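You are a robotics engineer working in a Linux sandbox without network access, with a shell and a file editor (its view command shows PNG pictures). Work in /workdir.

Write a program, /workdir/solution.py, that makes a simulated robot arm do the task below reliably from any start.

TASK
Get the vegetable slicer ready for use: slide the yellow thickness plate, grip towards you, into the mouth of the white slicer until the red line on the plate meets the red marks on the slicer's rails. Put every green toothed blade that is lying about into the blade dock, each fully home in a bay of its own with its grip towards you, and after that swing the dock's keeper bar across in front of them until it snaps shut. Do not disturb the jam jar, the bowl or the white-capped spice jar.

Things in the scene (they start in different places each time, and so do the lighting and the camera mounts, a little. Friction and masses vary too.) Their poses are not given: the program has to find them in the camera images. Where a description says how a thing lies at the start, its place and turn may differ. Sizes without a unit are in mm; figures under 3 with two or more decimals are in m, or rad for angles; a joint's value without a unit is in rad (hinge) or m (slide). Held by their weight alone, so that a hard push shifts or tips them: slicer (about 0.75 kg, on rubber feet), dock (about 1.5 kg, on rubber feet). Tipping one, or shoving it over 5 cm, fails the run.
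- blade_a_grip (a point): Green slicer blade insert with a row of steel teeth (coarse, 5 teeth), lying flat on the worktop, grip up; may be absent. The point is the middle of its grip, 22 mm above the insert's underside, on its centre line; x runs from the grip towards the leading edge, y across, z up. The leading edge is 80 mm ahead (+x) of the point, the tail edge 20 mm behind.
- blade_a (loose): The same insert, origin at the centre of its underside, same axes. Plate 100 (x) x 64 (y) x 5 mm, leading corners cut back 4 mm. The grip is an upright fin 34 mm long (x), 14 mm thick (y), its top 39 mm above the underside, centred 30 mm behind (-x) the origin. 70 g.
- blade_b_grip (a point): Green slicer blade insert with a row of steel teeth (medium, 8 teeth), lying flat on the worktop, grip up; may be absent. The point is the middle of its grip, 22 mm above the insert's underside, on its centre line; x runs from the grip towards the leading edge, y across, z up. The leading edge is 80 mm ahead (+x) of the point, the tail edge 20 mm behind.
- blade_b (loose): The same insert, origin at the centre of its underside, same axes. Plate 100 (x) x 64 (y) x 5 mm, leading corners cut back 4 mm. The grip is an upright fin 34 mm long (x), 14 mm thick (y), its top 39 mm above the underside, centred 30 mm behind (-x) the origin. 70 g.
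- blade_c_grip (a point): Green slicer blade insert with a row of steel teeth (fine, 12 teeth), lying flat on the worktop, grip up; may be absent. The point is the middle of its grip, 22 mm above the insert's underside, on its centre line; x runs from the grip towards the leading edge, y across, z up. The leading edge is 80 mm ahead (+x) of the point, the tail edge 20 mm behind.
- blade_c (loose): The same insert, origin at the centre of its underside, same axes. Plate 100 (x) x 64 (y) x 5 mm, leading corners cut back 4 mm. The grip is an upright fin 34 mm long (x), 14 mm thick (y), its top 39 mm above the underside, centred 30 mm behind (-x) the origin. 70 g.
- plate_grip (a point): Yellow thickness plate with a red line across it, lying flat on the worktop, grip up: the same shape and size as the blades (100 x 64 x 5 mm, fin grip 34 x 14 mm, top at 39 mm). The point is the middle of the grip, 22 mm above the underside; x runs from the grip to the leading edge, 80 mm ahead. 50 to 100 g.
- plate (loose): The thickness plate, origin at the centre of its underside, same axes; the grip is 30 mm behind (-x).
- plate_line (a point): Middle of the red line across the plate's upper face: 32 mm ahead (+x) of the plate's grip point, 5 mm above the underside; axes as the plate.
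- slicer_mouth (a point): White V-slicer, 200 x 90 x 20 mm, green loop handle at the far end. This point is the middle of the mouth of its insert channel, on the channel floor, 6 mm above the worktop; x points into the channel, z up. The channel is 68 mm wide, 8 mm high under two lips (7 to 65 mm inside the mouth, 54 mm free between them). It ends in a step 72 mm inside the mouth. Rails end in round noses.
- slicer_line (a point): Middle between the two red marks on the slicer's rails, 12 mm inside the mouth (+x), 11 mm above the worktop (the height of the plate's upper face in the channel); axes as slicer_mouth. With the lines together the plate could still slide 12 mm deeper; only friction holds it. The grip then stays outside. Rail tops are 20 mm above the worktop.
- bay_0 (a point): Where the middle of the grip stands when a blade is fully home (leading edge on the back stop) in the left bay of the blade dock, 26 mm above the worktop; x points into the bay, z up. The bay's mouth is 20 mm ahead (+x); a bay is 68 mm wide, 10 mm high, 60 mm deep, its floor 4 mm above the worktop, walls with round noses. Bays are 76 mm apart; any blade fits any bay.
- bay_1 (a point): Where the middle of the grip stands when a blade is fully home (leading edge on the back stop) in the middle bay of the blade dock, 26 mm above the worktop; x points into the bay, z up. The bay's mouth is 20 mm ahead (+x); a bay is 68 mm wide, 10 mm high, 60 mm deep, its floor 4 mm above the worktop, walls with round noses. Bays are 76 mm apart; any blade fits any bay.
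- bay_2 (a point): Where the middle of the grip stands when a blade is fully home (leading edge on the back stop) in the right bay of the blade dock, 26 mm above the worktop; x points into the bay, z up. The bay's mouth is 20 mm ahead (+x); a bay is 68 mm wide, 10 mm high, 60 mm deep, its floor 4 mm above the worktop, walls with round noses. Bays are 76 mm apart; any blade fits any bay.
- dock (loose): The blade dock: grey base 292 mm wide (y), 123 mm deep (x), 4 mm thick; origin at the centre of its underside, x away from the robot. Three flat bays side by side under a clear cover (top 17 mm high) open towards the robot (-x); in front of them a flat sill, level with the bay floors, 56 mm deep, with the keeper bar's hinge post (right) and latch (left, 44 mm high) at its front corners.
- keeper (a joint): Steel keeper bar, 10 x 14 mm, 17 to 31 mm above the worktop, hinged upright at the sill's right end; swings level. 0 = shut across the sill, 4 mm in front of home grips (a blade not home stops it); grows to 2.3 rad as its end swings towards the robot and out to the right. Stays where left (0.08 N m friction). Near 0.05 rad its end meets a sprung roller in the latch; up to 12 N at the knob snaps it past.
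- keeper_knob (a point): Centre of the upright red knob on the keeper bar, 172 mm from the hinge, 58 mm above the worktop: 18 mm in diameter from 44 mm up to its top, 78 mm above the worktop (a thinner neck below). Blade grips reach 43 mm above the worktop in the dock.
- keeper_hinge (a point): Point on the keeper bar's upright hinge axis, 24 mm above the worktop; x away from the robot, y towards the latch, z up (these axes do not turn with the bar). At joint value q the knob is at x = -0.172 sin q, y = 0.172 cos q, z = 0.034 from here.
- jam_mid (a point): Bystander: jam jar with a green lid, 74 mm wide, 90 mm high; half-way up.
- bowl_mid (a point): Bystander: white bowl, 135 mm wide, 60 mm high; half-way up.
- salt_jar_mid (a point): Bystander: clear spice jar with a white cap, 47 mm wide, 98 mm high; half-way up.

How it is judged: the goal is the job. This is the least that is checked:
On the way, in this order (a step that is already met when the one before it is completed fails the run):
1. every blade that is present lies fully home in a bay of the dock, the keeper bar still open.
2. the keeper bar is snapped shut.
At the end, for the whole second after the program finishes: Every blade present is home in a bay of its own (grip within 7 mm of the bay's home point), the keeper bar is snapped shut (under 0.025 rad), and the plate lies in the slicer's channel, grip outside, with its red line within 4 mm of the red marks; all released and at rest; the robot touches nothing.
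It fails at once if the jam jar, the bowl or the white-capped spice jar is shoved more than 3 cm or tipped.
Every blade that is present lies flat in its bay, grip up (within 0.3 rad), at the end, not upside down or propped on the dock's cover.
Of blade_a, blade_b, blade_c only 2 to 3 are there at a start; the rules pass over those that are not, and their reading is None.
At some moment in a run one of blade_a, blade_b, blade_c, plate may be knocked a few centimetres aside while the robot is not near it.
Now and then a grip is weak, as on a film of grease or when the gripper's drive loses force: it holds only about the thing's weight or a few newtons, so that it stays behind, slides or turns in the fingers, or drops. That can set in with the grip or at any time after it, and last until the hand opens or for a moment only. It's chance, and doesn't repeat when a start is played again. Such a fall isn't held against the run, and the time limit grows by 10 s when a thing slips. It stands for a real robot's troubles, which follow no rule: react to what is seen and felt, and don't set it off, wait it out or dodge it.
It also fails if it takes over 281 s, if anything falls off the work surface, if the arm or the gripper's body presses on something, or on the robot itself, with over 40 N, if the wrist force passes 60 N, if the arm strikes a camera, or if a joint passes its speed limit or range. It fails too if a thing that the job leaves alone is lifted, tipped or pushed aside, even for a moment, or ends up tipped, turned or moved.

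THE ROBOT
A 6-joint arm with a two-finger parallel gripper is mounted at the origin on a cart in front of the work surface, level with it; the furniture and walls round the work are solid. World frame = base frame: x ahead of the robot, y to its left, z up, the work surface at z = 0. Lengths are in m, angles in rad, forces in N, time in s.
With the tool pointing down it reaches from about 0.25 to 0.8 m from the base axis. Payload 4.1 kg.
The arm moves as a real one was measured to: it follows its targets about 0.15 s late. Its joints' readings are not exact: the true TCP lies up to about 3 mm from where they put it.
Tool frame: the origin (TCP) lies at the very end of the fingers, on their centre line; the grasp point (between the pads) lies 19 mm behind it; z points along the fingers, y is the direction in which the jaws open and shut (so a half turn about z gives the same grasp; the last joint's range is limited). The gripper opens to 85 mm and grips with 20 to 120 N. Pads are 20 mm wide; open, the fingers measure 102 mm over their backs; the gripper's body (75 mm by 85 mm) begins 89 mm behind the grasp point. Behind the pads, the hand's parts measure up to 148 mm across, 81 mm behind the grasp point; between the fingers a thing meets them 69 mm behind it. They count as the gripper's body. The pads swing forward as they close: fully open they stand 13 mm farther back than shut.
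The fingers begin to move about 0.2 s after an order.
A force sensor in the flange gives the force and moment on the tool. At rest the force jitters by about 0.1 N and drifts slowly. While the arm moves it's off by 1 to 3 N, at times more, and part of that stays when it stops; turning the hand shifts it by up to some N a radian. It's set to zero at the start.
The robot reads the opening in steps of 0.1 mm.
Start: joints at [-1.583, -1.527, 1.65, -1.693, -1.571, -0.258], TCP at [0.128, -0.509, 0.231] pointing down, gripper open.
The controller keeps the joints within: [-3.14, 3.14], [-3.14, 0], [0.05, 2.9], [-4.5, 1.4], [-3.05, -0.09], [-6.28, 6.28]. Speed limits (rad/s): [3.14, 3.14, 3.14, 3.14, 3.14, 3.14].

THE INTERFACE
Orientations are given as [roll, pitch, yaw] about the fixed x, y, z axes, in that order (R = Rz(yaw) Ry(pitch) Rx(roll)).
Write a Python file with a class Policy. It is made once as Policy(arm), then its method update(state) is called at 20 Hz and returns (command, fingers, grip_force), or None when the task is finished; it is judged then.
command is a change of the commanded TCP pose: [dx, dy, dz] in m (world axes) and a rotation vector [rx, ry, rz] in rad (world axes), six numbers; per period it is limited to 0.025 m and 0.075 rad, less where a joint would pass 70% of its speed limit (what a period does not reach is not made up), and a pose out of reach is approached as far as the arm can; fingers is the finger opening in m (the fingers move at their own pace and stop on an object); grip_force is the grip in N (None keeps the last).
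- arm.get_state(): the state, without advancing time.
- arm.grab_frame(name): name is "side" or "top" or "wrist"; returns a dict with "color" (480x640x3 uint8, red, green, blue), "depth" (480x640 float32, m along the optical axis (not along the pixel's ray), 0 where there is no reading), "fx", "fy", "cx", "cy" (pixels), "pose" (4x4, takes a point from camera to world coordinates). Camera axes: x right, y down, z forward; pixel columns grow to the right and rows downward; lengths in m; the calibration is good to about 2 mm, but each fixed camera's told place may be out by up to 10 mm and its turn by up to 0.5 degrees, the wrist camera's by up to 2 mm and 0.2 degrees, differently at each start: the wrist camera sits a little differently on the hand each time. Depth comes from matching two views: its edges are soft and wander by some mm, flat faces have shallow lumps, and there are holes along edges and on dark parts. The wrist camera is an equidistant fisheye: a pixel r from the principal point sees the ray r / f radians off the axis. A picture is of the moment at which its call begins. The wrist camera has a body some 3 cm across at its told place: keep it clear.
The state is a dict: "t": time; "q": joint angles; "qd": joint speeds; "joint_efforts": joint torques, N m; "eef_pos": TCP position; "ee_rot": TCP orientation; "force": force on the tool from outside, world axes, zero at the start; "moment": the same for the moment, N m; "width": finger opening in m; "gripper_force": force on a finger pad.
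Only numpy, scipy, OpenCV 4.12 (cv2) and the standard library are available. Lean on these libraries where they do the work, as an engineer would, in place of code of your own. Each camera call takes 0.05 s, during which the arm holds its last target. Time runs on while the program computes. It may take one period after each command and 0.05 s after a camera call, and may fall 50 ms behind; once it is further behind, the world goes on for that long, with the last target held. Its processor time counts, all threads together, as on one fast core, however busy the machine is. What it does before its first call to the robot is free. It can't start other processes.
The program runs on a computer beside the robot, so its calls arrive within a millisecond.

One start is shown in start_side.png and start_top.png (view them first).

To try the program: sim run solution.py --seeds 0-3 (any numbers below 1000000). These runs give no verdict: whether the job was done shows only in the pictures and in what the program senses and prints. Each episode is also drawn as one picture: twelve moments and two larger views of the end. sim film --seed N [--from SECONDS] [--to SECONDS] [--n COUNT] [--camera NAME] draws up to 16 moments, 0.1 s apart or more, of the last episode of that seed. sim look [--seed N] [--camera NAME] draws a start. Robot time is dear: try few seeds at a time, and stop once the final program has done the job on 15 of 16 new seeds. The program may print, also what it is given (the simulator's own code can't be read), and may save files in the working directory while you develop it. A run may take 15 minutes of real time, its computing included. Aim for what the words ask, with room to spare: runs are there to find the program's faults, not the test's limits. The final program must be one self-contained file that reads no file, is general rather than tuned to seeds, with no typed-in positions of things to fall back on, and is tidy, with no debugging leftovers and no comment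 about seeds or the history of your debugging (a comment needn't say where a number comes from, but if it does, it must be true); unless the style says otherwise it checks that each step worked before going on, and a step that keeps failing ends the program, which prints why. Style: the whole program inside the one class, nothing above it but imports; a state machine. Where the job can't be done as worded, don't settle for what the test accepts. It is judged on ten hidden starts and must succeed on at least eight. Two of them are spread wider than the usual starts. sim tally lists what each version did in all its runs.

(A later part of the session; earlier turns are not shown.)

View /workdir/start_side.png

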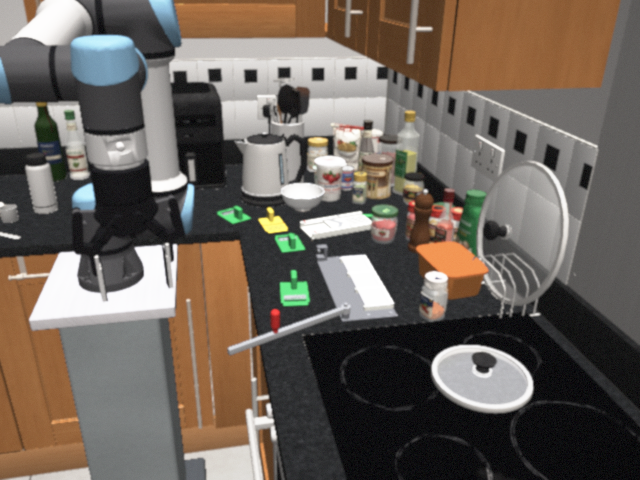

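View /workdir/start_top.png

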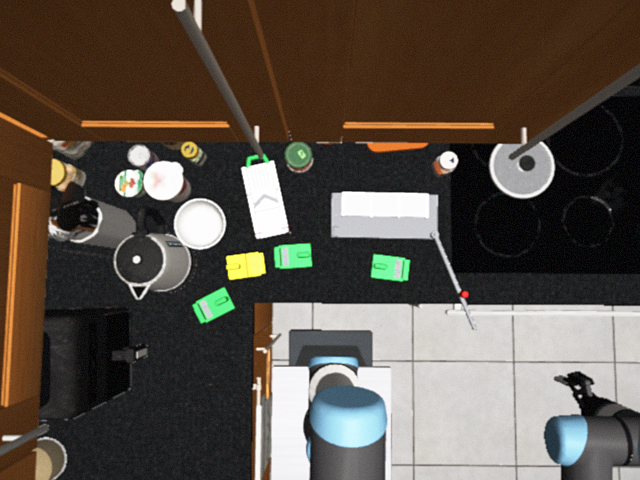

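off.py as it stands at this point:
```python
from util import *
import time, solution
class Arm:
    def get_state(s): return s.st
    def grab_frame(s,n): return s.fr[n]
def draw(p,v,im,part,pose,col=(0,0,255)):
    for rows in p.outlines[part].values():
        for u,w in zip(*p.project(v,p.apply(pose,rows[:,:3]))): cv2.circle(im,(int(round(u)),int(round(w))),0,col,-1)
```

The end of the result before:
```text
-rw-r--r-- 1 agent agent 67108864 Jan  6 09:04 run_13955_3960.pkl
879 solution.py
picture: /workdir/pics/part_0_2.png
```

```bash
cd /workdir; cat > salv.py <<'E'
from off import *
u=pickle._Unpickler(open('d/run_13955_3960.pkl','rb'))
try: u.load()
except Exception as e: print(repr(e))
M=list(u.memo.values())
log=max([m for m in M if isinstance(m,list)],key=len)
L=[m for m in M if isinstance(m,tuple) and len(m)==3 and isinstance(m[0],str) and isinstance(m[1],dict)]
V=[m for m in M if isinstance(m,tuple) and len(m)==4 and isinstance(m[0],str) and isinstance(m[3],dict)]
print(len(L),[(v[0],round(v[2]['t'],1)) for v in V])
pickle.dump((L,V),open('d/salv.pkl','wb'))
def show(a,b,k=2):
  for s,st,tg in [l for l in L if a<l[1]['t']<b][::k]: print(s,round(st['t'],2),st['force'].round(1),st['eef_pos'],tg[:3],round(st['width'],4),round(st['gripper_force']))
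show(9.5,14,3);print();show(24.5,30,3);print();show(42,47.5,3);print();show(113,119,2)
E
python3 salv.py
```

View /workdir/pics/part_0_2.png

```text
EOFError()
3942 [('survey', 0.0), ('survey', 3.5), ('survey', 5.5), ('choose', 5.6), ('pick', 8.7), ('pick', 9.6), ('pick', 11.4), ('carry', 12.3), ('release', 15.3), ('choose', 15.4), ('pick', 16.4), ('pick', 17.3), ('pick', 19.1), ('carry', 20.0), ('align', 23.2), ('align', 24.0), ('align', 24.6), ('release', 31.8), ('choose', 31.9), ('pick', 34.5), ('pick', 35.4), ('pick', 37.3), ('carry', 38.1), ('align', 41.4), ('align', 42.2), ('slide', 46.0), ('slide', 46.8), ('release', 49.1), ('choose', 49.2), ('pick', 52.0)]
pick 9.51 [-2.9  1.1  0.7] [0.4771 0.0762 0.0563] [0.4771 0.0762 0.0562] 0.036 0
pick 9.71 [-2.9  1.1  0.7] [0.4771 0.0762 0.0561] [0.4771 0.0762 0.053 ] 0.036 0
pick 9.86 [-2.7  1.3  0.4] [0.4772 0.0761 0.0538] [0.4772 0.0762 0.0448] 0.036 0
pick 10.01 [-3.2  1.7  1.2] [0.4772 0.0762 0.047 ] [0.4772 0.0762 0.0343] 0.036 0
pick 10.16 [-3.   1.6  0.5] [0.4772 0.0762 0.0373] [0.4772 0.0762 0.0237] 0.036 0
pick 10.31 [-2.4  1.2  0.1] [0.4772 0.0762 0.0269] [0.4772 0.0762 0.0156] 0.036 0
pick 10.46 [-2.9  1.4  0.3] [0.4772 0.0762 0.0181] [0.4772 0.0762 0.0124] 0.036 0
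pick 10.61 [-2.7  1.1 -0. ] [0.4772 0.0762 0.0135] [0.4772 0.0762 0.0124] 0.036 0
pick 10.76 [-2.7  1.7  0.2] [0.4772 0.0762 0.0125] [0.4772 0.0762 0.0124] 0.036 0
pick 10.91 [-2.6  1.1  0.3] [0.4772 0.0762 0.0124] [0.4772 0.0762 0.0124] 0.036 0
pick 11.06 [-2.6  1.3  0.3] [0.4772 0.0762 0.0124] [0.4772 0.0762 0.0124] 0.03 0
pick 11.21 [-2.9  1.1  5.1] [0.4775 0.0762 0.0127] [0.4772 0.0762 0.0124] 0.0107 60
pick 11.36 [-3.5  0.9  4.6] [0.4775 0.0762 0.0127] [0.4772 0.0762 0.0124] 0.0107 60
carry 11.56 [-2.9  1.3 -0.4] [0.4772 0.0762 0.0125] [0.4773 0.0762 0.0161] 0.0134 12
carry 11.76 [-2.4  1.8 -0.4] [0.4773 0.0762 0.0164] [0.4774 0.0762 0.0229] 0.0134 12
carry 11.91 [-2.7  1.6 -0.8] [0.4773 0.0762 0.0211] [0.4775 0.0762 0.0266] 0.0134 11
carry 12.06 [-2.8  1.2 -1.1] [0.4775 0.0762 0.0254] [0.4775 0.0762 0.0266] 0.0134 11
carry 12.21 [-2.6  1.3 -1.4] [0.4774 0.0762 0.0264] [0.4775 0.0762 0.0266] 0.0134 11
set_down 12.41 [-2.9  1.5 -1.3] [0.4774 0.0762 0.0265] [0.4775 0.0762 0.0266] 0.0134 11
set_down 12.56 [-2.9  1.4 -1.1] [0.4774 0.0762 0.0265] [0.4775 0.0762 0.0254] 0.0134 11
set_down 12.71 [-2.7  1.  -0.3] [0.4775 0.0762 0.0257] [0.4775 0.0762 0.0237] 0.0134 11
set_down 12.86 [-2.9  1.3 -0.3] [0.4774 0.0762 0.0241] [0.4775 0.0762 0.0219] 0.0134 11
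set_down 13.01 [-2.8  1.5 -0.4] [0.4774 0.0762 0.0224] [0.4775 0.0762 0.0202] 0.0134 11
set_down 13.16 [-3.   1.2 -0.1] [0.4774 0.0762 0.0207] [0.4775 0.0762 0.0185] 0.0134 11
set_down 13.31 [-2.9  1.5 -0.1] [0.4774 0.0762 0.019 ] [0.4775 0.0762 0.0167] 0.0134 11
set_down 13.46 [-3.   0.9  0.1] [0.4775 0.0762 0.0172] [0.4775 0.0762 0.015 ] 0.0134 11
set_down 13.61 [-3.5  1.1  1.4] [0.4775 0.0762 0.0155] [0.4775 0.0762 0.0132] 0.0134 12
release 13.76 [-3.1  1.1  1.3] [0.4775 0.0762 0.0138] [0.4775 0.0762 0.0127] 0.0134 12
release 13.91 [-3.1  1.2  1.5] [0.4775 0.0762 0.0129] [0.4775 0.0762 0.0127] 0.0134 12

align 24.52 [-0.4  1.7 -0.3] [ 0.4744 -0.0507  0.0184] [ 0.4745 -0.0508  0.018 ] 0.0107 60
slide 24.72 [-0.2  1.5 -0.1] [ 0.4744 -0.0508  0.0179] [ 0.4753 -0.0507  0.0179] 0.0107 60
slide 24.87 [-0.4  1.3 -0.1] [ 0.475  -0.0507  0.0179] [ 0.4779 -0.0509  0.0179] 0.0107 60
slide 25.02 [-0.5  2.  -0.6] [ 0.4772 -0.0508  0.0179] [ 0.4806 -0.0511  0.0179] 0.0107 60
slide 25.17 [-0.2  1.8 -0.9] [ 0.4797 -0.051   0.0179] [ 0.4832 -0.0513  0.0179] 0.0107 60
slide 25.32 [-1.   1.7 -1.3] [ 0.4824 -0.0513  0.0179] [ 0.4858 -0.0516  0.0179] 0.0107 60
slide 25.47 [-1.4  1.9 -0.6] [ 0.485  -0.0515  0.0179] [ 0.4884 -0.0518  0.0179] 0.0107 60
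slide 25.62 [-0.9  1.6 -0.7] [ 0.4876 -0.0517  0.0179] [ 0.4911 -0.052   0.0179] 0.0107 60
slide 25.77 [-0.5  1.7 -0.6] [ 0.4902 -0.0519  0.0179] [ 0.4937 -0.0522  0.0179] 0.0107 60
slide 25.92 [-0.1  1.4 -0.8] [ 0.4929 -0.0521  0.0179] [ 0.4963 -0.0524  0.0179] 0.0107 60
slide 26.07 [-0.6  1.8 -0.5] [ 0.4955 -0.0523  0.0179] [ 0.4989 -0.0526  0.0179] 0.0107 60
slide 26.22 [-0.9  1.8 -0.7] [ 0.4981 -0.0525  0.0179] [ 0.5016 -0.0528  0.0179] 0.0107 60
slide 26.37 [-1.   1.6 -1.2] [ 0.5007 -0.0527  0.0178] [ 0.5042 -0.053   0.0179] 0.0107 60
slide 26.52 [-0.7  1.6 -1. ] [ 0.5033 -0.053   0.0179] [ 0.5068 -0.0533  0.0179] 0.0107 60
slide 26.67 [-0.7  1.3 -0.5] [ 0.506  -0.0532  0.0179] [ 0.5098 -0.0535  0.0179] 0.0107 60
slide 26.82 [-1.1  1.6 -0.1] [ 0.5088 -0.0534  0.0179] [ 0.5135 -0.0538  0.0179] 0.0107 60
slide 26.97 [-1.   1.5 -1. ] [ 0.5123 -0.0537  0.0179] [ 0.5172 -0.0541  0.0179] 0.0107 60
slide 27.12 [-1.1  1.8 -1. ] [ 0.516  -0.054   0.0178] [ 0.5209 -0.0544  0.0179] 0.0107 60
slide 27.27 [-0.8  1.9 -0.8] [ 0.5197 -0.0543  0.0179] [ 0.5245 -0.0547  0.0179] 0.0107 60
slide 27.42 [-1.3  1.7 -0.8] [ 0.5234 -0.0546  0.0178] [ 0.5282 -0.055   0.0179] 0.0107 60
slide 27.57 [-0.6  1.2 -1.1] [ 0.5271 -0.0549  0.0178] [ 0.5319 -0.0553  0.0179] 0.0107 60
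slide 27.72 [-0.6  2.2 -0.3] [ 0.5308 -0.0552  0.0178] [ 0.5356 -0.0556  0.0179] 0.0107 60
slide 27.87 [-0.9  1.8 -0.7] [ 0.5345 -0.0555  0.0178] [ 0.5393 -0.0559  0.0179] 0.0107 60
slide 28.02 [-0.4  2.  -0.8] [ 0.5381 -0.0558  0.0178] [ 0.543  -0.0562  0.0179] 0.0107 60
slide 28.17 [-0.7  1.9 -0.8] [ 0.5418 -0.0561  0.0178] [ 0.5454 -0.0564  0.0179] 0.0107 60
slide 28.32 [-0.7  1.5 -0.6] [ 0.5447 -0.0563  0.0178] [ 0.5454 -0.0564  0.0179] 0.0107 60
slide 28.47 [-0.7  1.4 -0.9] [ 0.5453 -0.0564  0.0178] [ 0.5456 -0.0564  0.0179] 0.0107 60
slide 28.62 [-0.4  1.6 -0.7] [ 0.5455 -0.0564  0.0178] [ 0.546  -0.0564  0.0179] 0.0107 60
slide 28.77 [-0.5  1.7 -0.3] [ 0.5459 -0.0564  0.0178] [ 0.5465 -0.0565  0.0179] 0.0107 60
slide 28.92 [-0.6  1.6 -0.5] [ 0.5463 -0.0564  0.0178] [ 0.5469 -0.0565  0.0179] 0.0107 60
slide 29.07 [-0.4  1.6 -0.5] [ 0.5467 -0.0565  0.0178] [ 0.5474 -0.0565  0.0179] 0.0107 60
slide 29.22 [-0.4  1.3 -0.5] [ 0.5472 -0.0565  0.0178] [ 0.5478 -0.0566  0.0179] 0.0107 60
slide 29.37 [-1.8  1.6 -0.3] [ 0.5476 -0.0566  0.0178] [ 0.5483 -0.0566  0.0179] 0.0107 60
slide 29.52 [-4.5  1.6  0.2] [ 0.5477 -0.0566  0.0176] [ 0.5477 -0.0566  0.0175] 0.0107 60
slide 29.67 [-2.   1.5 -0.3] [ 0.5476 -0.0566  0.0174] [ 0.5476 -0.0566  0.0174] 0.0107 60
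release 29.82 [-1.3  1.8  0.1] [ 0.5476 -0.0565  0.0173] [ 0.5476 -0.0566  0.0174] 0.0107 60
release 29.97 [-1.   1.4  0.5] [ 0.5476 -0.0566  0.0174] [ 0.5476 -0.0566  0.0174] 0.0166 0

align 42.03 [-0.9  2.1 -0.9] [0.5027 0.1997 0.0209] [0.5028 0.1998 0.0201] 0.0107 60
align 42.18 [-0.6  2.1 -0.4] [0.5027 0.1997 0.0201] [0.5028 0.1998 0.0201] 0.0107 60
slide 42.38 [-0.4  1.8 -0.2] [0.5027 0.1997 0.02  ] [0.5044 0.2    0.0201] 0.0107 60
slide 42.53 [-0.6  2.1 -0.3] [0.5039 0.1999 0.02  ] [0.5071 0.2003 0.0201] 0.0107 60
slide 42.68 [-0.9  1.6 -0.8] [0.5063 0.2002 0.02  ] [0.5098 0.2006 0.0201] 0.0107 60
slide 42.83 [-1.   1.8 -1. ] [0.5089 0.2005 0.02  ] [0.5125 0.201  0.0201] 0.0107 60
slide 42.98 [-1.2  1.7 -1.1] [0.5116 0.2008 0.02  ] [0.5151 0.2013 0.0201] 0.0107 60
slide 43.13 [-1.   1.9 -0.5] [0.5143 0.2012 0.02  ] [0.5178 0.2016 0.0201] 0.0107 60
slide 43.28 [-1.2  1.6 -0.8] [0.5169 0.2015 0.02  ] [0.5205 0.2019 0.0201] 0.0107 60
slide 43.43 [-0.6  2.2 -1. ] [0.5196 0.2018 0.02  ] [0.5232 0.2022 0.0201] 0.0107 60
slide 43.58 [-0.6  1.9 -0.8] [0.5223 0.2021 0.02  ] [0.5258 0.2026 0.0201] 0.0107 60
slide 43.73 [-1.   2.2 -0.8] [0.525  0.2025 0.02  ] [0.5285 0.2029 0.0201] 0.0107 60
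slide 43.88 [-0.9  1.8 -0.9] [0.5277 0.2028 0.02  ] [0.5312 0.2032 0.0201] 0.0107 60
slide 44.03 [-0.7  1.7 -0.9] [0.5303 0.2031 0.02  ] [0.5339 0.2035 0.0201] 0.0107 60
slide 44.18 [-0.9  1.6 -1.1] [0.533  0.2034 0.02  ] [0.5365 0.2038 0.0201] 0.0107 60
slide 44.33 [-1.   2.2 -1.1] [0.5357 0.2038 0.02  ] [0.5402 0.2043 0.0201] 0.0107 60
slide 44.48 [-1.3  2.2 -0.7] [0.5391 0.2042 0.02  ] [0.5439 0.2047 0.0201] 0.0107 60
slide 44.63 [-0.9  2.4 -1.2] [0.5427 0.2046 0.02  ] [0.5476 0.2052 0.0201] 0.0107 60
slide 44.78 [-0.8  1.9 -0.8] [0.5464 0.205  0.02  ] [0.5512 0.2056 0.0201] 0.0107 60
slide 44.93 [-1.4  1.3 -1.2] [0.5501 0.2055 0.02  ] [0.5549 0.2061 0.0201] 0.0107 60
slide 45.08 [-0.8  1.9 -1. ] [0.5537 0.2059 0.02  ] [0.5586 0.2065 0.0201] 0.0107 60
slide 45.23 [-1.6  1.8 -0.7] [0.5574 0.2064 0.02  ] [0.5623 0.2069 0.0201] 0.0107 60
slide 45.38 [-1.2  2.  -1. ] [0.5611 0.2068 0.02  ] [0.5659 0.2074 0.0201] 0.0107 60
slide 45.53 [-1.1  1.5 -1.1] [0.5648 0.2072 0.02  ] [0.5696 0.2078 0.0201] 0.0107 60
slide 45.68 [-0.9  1.5 -1. ] [0.5684 0.2077 0.02  ] [0.5733 0.2083 0.0201] 0.0107 60
slide 45.83 [-1.   2.2 -1.3] [0.5719 0.2081 0.02  ] [0.5733 0.2083 0.0201] 0.0107 60
slide 45.98 [-1.2  2.  -0.9] [0.573  0.2082 0.02  ] [0.5733 0.2083 0.0201] 0.0107 60
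slide 46.18 [-1.   1.9 -1. ] [0.5732 0.2082 0.02  ] [0.5741 0.2082 0.0202] 0.0107 60
slide 46.33 [-1.3  2.  -1.5] [0.5738 0.2082 0.02  ] [0.575  0.2082 0.0202] 0.0107 60
slide 46.48 [-0.9  2.2 -1. ] [0.5747 0.2082 0.0201] [0.5759 0.2082 0.0203] 0.0107 60
slide 46.63 [-1.1  1.7 -1.5] [0.5755 0.2082 0.0202] [0.5761 0.2082 0.0203] 0.0107 60
slide 46.78 [-1.2  2.2 -1.2] [0.576  0.2082 0.0202] [0.5761 0.2082 0.0201] 0.0107 60
slide 46.98 [-1.   2.  -1.1] [0.5761 0.2082 0.0201] [0.5761 0.2082 0.0195] 0.0107 60
release 47.13 [-1.1  2.1 -1.3] [0.5761 0.2082 0.0196] [0.5761 0.2082 0.019 ] 0.0107 60
release 47.28 [-2.3  1.8  3. ] [0.5762 0.2082 0.0193] [0.5761 0.2082 0.019 ] 0.0107 60
release 47.43 [-0.8  2.   0.1] [0.5761 0.2082 0.0191] [0.5761 0.2082 0.019 ] 0.0241 0

shut_keeper 113.04 [-1.4 -0.3  0.5] [ 0.4855 -0.0914  0.0513] [ 0.4868 -0.0913  0.0513] -0.0 0
shut_keeper 113.14 [-1.4 -0.   0.9] [ 0.4862 -0.0914  0.0513] [ 0.4875 -0.0912  0.0513] -0.0 0
shut_keeper 113.24 [-1.4 -0.2  0.4] [ 0.4868 -0.0913  0.0513] [ 0.4882 -0.0911  0.0513] -0.0 0
shut_keeper 113.34 [-1.5 -0.1  0.3] [ 0.4875 -0.0912  0.0513] [ 0.4889 -0.0911  0.0513] -0.0 0
shut_keeper 113.44 [-0.9 -0.2  0.4] [ 0.4882 -0.0911  0.0513] [ 0.4896 -0.091   0.0513] -0.0 0
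shut_keeper 113.54 [-0.9 -0.4  0.1] [ 0.4889 -0.0911  0.0513] [ 0.4903 -0.0909  0.0513] -0.0 0
shut_keeper 113.64 [-1.1 -0.   0.2] [ 0.4896 -0.091   0.0513] [ 0.491  -0.0909  0.0513] -0.0 0
shut_keeper 113.74 [-1.2  0.3  0.2] [ 0.4903 -0.091   0.0513] [ 0.4917 -0.0908  0.0513] -0.0 0
shut_keeper 113.84 [-1.3 -0.6  0.7] [ 0.491  -0.0909  0.0513] [ 0.4923 -0.0908  0.0513] -0.0 0
shut_keeper 113.94 [-1.2  0.2  0.6] [ 0.4917 -0.0908  0.0513] [ 0.493  -0.0907  0.0513] -0.0 0
shut_keeper 114.04 [-1.3 -0.4  0.4] [ 0.4924 -0.0908  0.0513] [ 0.4937 -0.0907  0.0513] -0.0 0
shut_keeper 114.14 [-1.4 -0.5  0.5] [ 0.493  -0.0907  0.0513] [ 0.4944 -0.0906  0.0513] -0.0 0
shut_keeper 114.24 [-1.1 -0.4  0.6] [ 0.4937 -0.0907  0.0513] [ 0.4951 -0.0906  0.0513] -0.0 0
shut_keeper 114.34 [-1.  -0.4  0.5] [ 0.4944 -0.0906  0.0513] [ 0.4958 -0.0906  0.0513] -0.0 0
shut_keeper 114.44 [-2.7 -0.3  1.2] [ 0.495  -0.0906  0.0513] [ 0.4965 -0.0905  0.0513] -0.0 1
shut_keeper 114.54 [-6.1 -0.4  3. ] [ 0.4955 -0.0906  0.0512] [ 0.4972 -0.0905  0.0513] -0.0 3
shut_keeper 114.64 [-8.7 -0.3  4.7] [ 0.4959 -0.0905  0.0511] [ 0.4979 -0.0905  0.0513] -0.0 4
shut_keeper 114.74 [-9.2 -0.4  4.5] [ 0.4966 -0.0905  0.0511] [ 0.4977 -0.0905  0.0513] -0.0 4
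shut_keeper 114.84 [-8.4 -0.2  4.3] [ 0.4971 -0.0905  0.0511] [ 0.4946 -0.0907  0.0513] -0.0 4
shut_keeper 114.94 [-1.5 -0.4  0.7] [ 0.4965 -0.0906  0.0512] [ 0.4902 -0.0911  0.0513] -0.0 0
shut_keeper 115.04 [-0.1 -0.   0. ] [ 0.4938 -0.0908  0.0513] [ 0.4862 -0.0914  0.0513] 0.0 0
shut_keeper 115.14 [ 0.3  0.2 -0.3] [ 0.4898 -0.0911  0.0513] [ 0.4844 -0.0915  0.0513] 0.0 0
audit 115.24 [ 0.  -0.8 -0.5] [ 0.4866 -0.0914  0.0513] [ 0.4844 -0.0915  0.0575] 0.0 0
audit 115.34 [-0.4 -0.1 -1.4] [ 0.4849 -0.0914  0.0529] [ 0.4844 -0.0915  0.0716] 0.0 0
audit 115.44 [-0.4 -0.1 -1. ] [ 0.4844 -0.0915  0.0605] [ 0.4844 -0.0915  0.0874] 0.0 0
audit 115.54 [ 0.1 -0.  -0.5] [ 0.4845 -0.0915  0.0735] [ 0.4844 -0.0915  0.0983] 0.0 0
audit 115.64 [-0.1 -0.3  0.5] [ 0.4847 -0.0917  0.0872] [ 0.4845 -0.0911  0.1   ] 0.0 0
audit 115.74 [-0.4 -0.3 -0.5] [ 0.4848 -0.0916  0.096 ] [ 0.4851 -0.0878  0.1   ] 0.0 0
audit 115.84 [-0.8 -1.  -0.4] [ 0.4848 -0.0903  0.099 ] [ 0.4862 -0.0814  0.0999] 0.0 0
audit 115.94 [-0.8 -0.6 -0.4] [ 0.4854 -0.0865  0.0997] [ 0.4878 -0.0724  0.0998] 0.0 0
audit 116.04 [-0.9 -0.8  0. ] [ 0.4865 -0.08    0.0998] [ 0.4899 -0.061   0.0998] 0.0 0
audit 116.14 [-0.  -2.1  0.6] [ 0.4882 -0.0709  0.0998] [ 0.4923 -0.0474  0.0996] 0.0 0
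audit 116.24 [-0.9 -0.6 -0.5] [ 0.4902 -0.0595  0.0997] [ 0.495  -0.0321  0.0995] 0.0 0
audit 116.34 [ 0.5 -0.2  0.6] [ 0.4927 -0.0459  0.0996] [ 0.498  -0.0153  0.0994] 0.0 0
audit 116.44 [-0.4 -0.2 -0.5] [ 0.4954 -0.0307  0.0995] [0.5012 0.0026 0.0992] 0.0 0
audit 116.54 [ 0.2 -0.2 -0.1] [ 0.4985 -0.0139  0.0994] [0.5045 0.0214 0.0991] 0.0 0
audit 116.64 [-0.8  1.1 -0.6] [0.5016 0.004  0.0992] [0.508  0.0408 0.0989] 0.0 0
audit 116.74 [ 0.6 -0.2  0. ] [0.505  0.0227 0.0991] [0.5115 0.0604 0.0988] 0.0 0
audit 116.84 [ 1.  -0.1  0.6] [0.5085 0.0419 0.099 ] [0.5149 0.0799 0.0986] 0.0 0
audit 116.94 [1.1 0.2 0. ] [0.5119 0.0614 0.0988] [0.5183 0.099  0.0985] 0.0 0
audit 117.04 [ 0.5 -1.2  0.1] [0.5154 0.0807 0.0987] [0.5216 0.1174 0.0983] 0.0 0
audit 117.14 [ 0.2  1.1 -0.8] [0.5187 0.0997 0.0985] [0.5247 0.1348 0.0982] 0.0 0
audit 117.24 [ 0.2  2.  -0.2] [0.522  0.118  0.0984] [0.5276 0.1509 0.0981] 0.0 0
audit 117.34 [ 0.3  1.7 -0.3] [0.525  0.1352 0.0982] [0.5301 0.1654 0.0979] 0.0 0
audit 117.44 [ 0.1  1.9 -0.3] [0.5278 0.1511 0.0981] [0.5324 0.1779 0.0978] 0.0 0
audit 117.54 [-0.9  1.9 -0.7] [0.5303 0.1654 0.098 ] [0.5342 0.1882 0.0978] 0.0 0
audit 117.64 [-0.9  2.3 -0.6] [0.5324 0.1777 0.0979] [0.5356 0.1959 0.0977] 0.0 0
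audit 117.74 [ 0.2  2.  -0.3] [0.5342 0.1878 0.0978] [0.5364 0.2008 0.0977] 0.0 0
audit 117.84 [-1.2  2.1  0.3] [0.5355 0.1953 0.0977] [0.5367 0.2025 0.0976] 0.0 0
audit 117.94 [-0.9  2.4  0.4] [0.5363 0.1999 0.0977] [0.5367 0.2025 0.0976] 0.0 0
audit 118.04 [-0.3  2.  -0.3] [0.5366 0.2017 0.0976] [0.5367 0.2025 0.0976] 0.0 0
audit 118.14 [-0.6  1.9 -0.5] [0.5367 0.2023 0.0976] [0.5367 0.2025 0.0976] 0.0 0
audit 118.24 [-0.6  1.3 -0.1] [0.5367 0.2024 0.0976] [0.5365 0.2014 0.0977] 0.0 0
audit 118.39 [-1.   1.7 -0.1] [0.5367 0.2022 0.0976] [0.535  0.1938 0.0978] 0.0 0
audit 118.49 [-0.2  2.7 -0.4] [0.536  0.1993 0.0976] [0.5322 0.1794 0.0981] 0.0 0
audit 118.59 [-0.5  3.8 -0.4] [0.5345 0.1908 0.0978] [0.5283 0.1595 0.0984] 0.0 0
audit 118.69 [-1.1  3.   0.4] [0.5317 0.1763 0.0981] [0.5235 0.1351 0.0988] 0.0 0
audit 118.79 [ 0.1  3.  -0. ] [0.5279 0.1563 0.0985] [0.518  0.1072 0.0993] 0.0 0
audit 118.89 [-1.2  2.8  0.8] [0.5233 0.1319 0.099 ] [0.512  0.0769 0.0998] 0.0 0
audit 118.99 [0.1 1.3 0. ] [0.5179 0.1041 0.0995] [0.5058 0.0452 0.1004] 0.0 0
```

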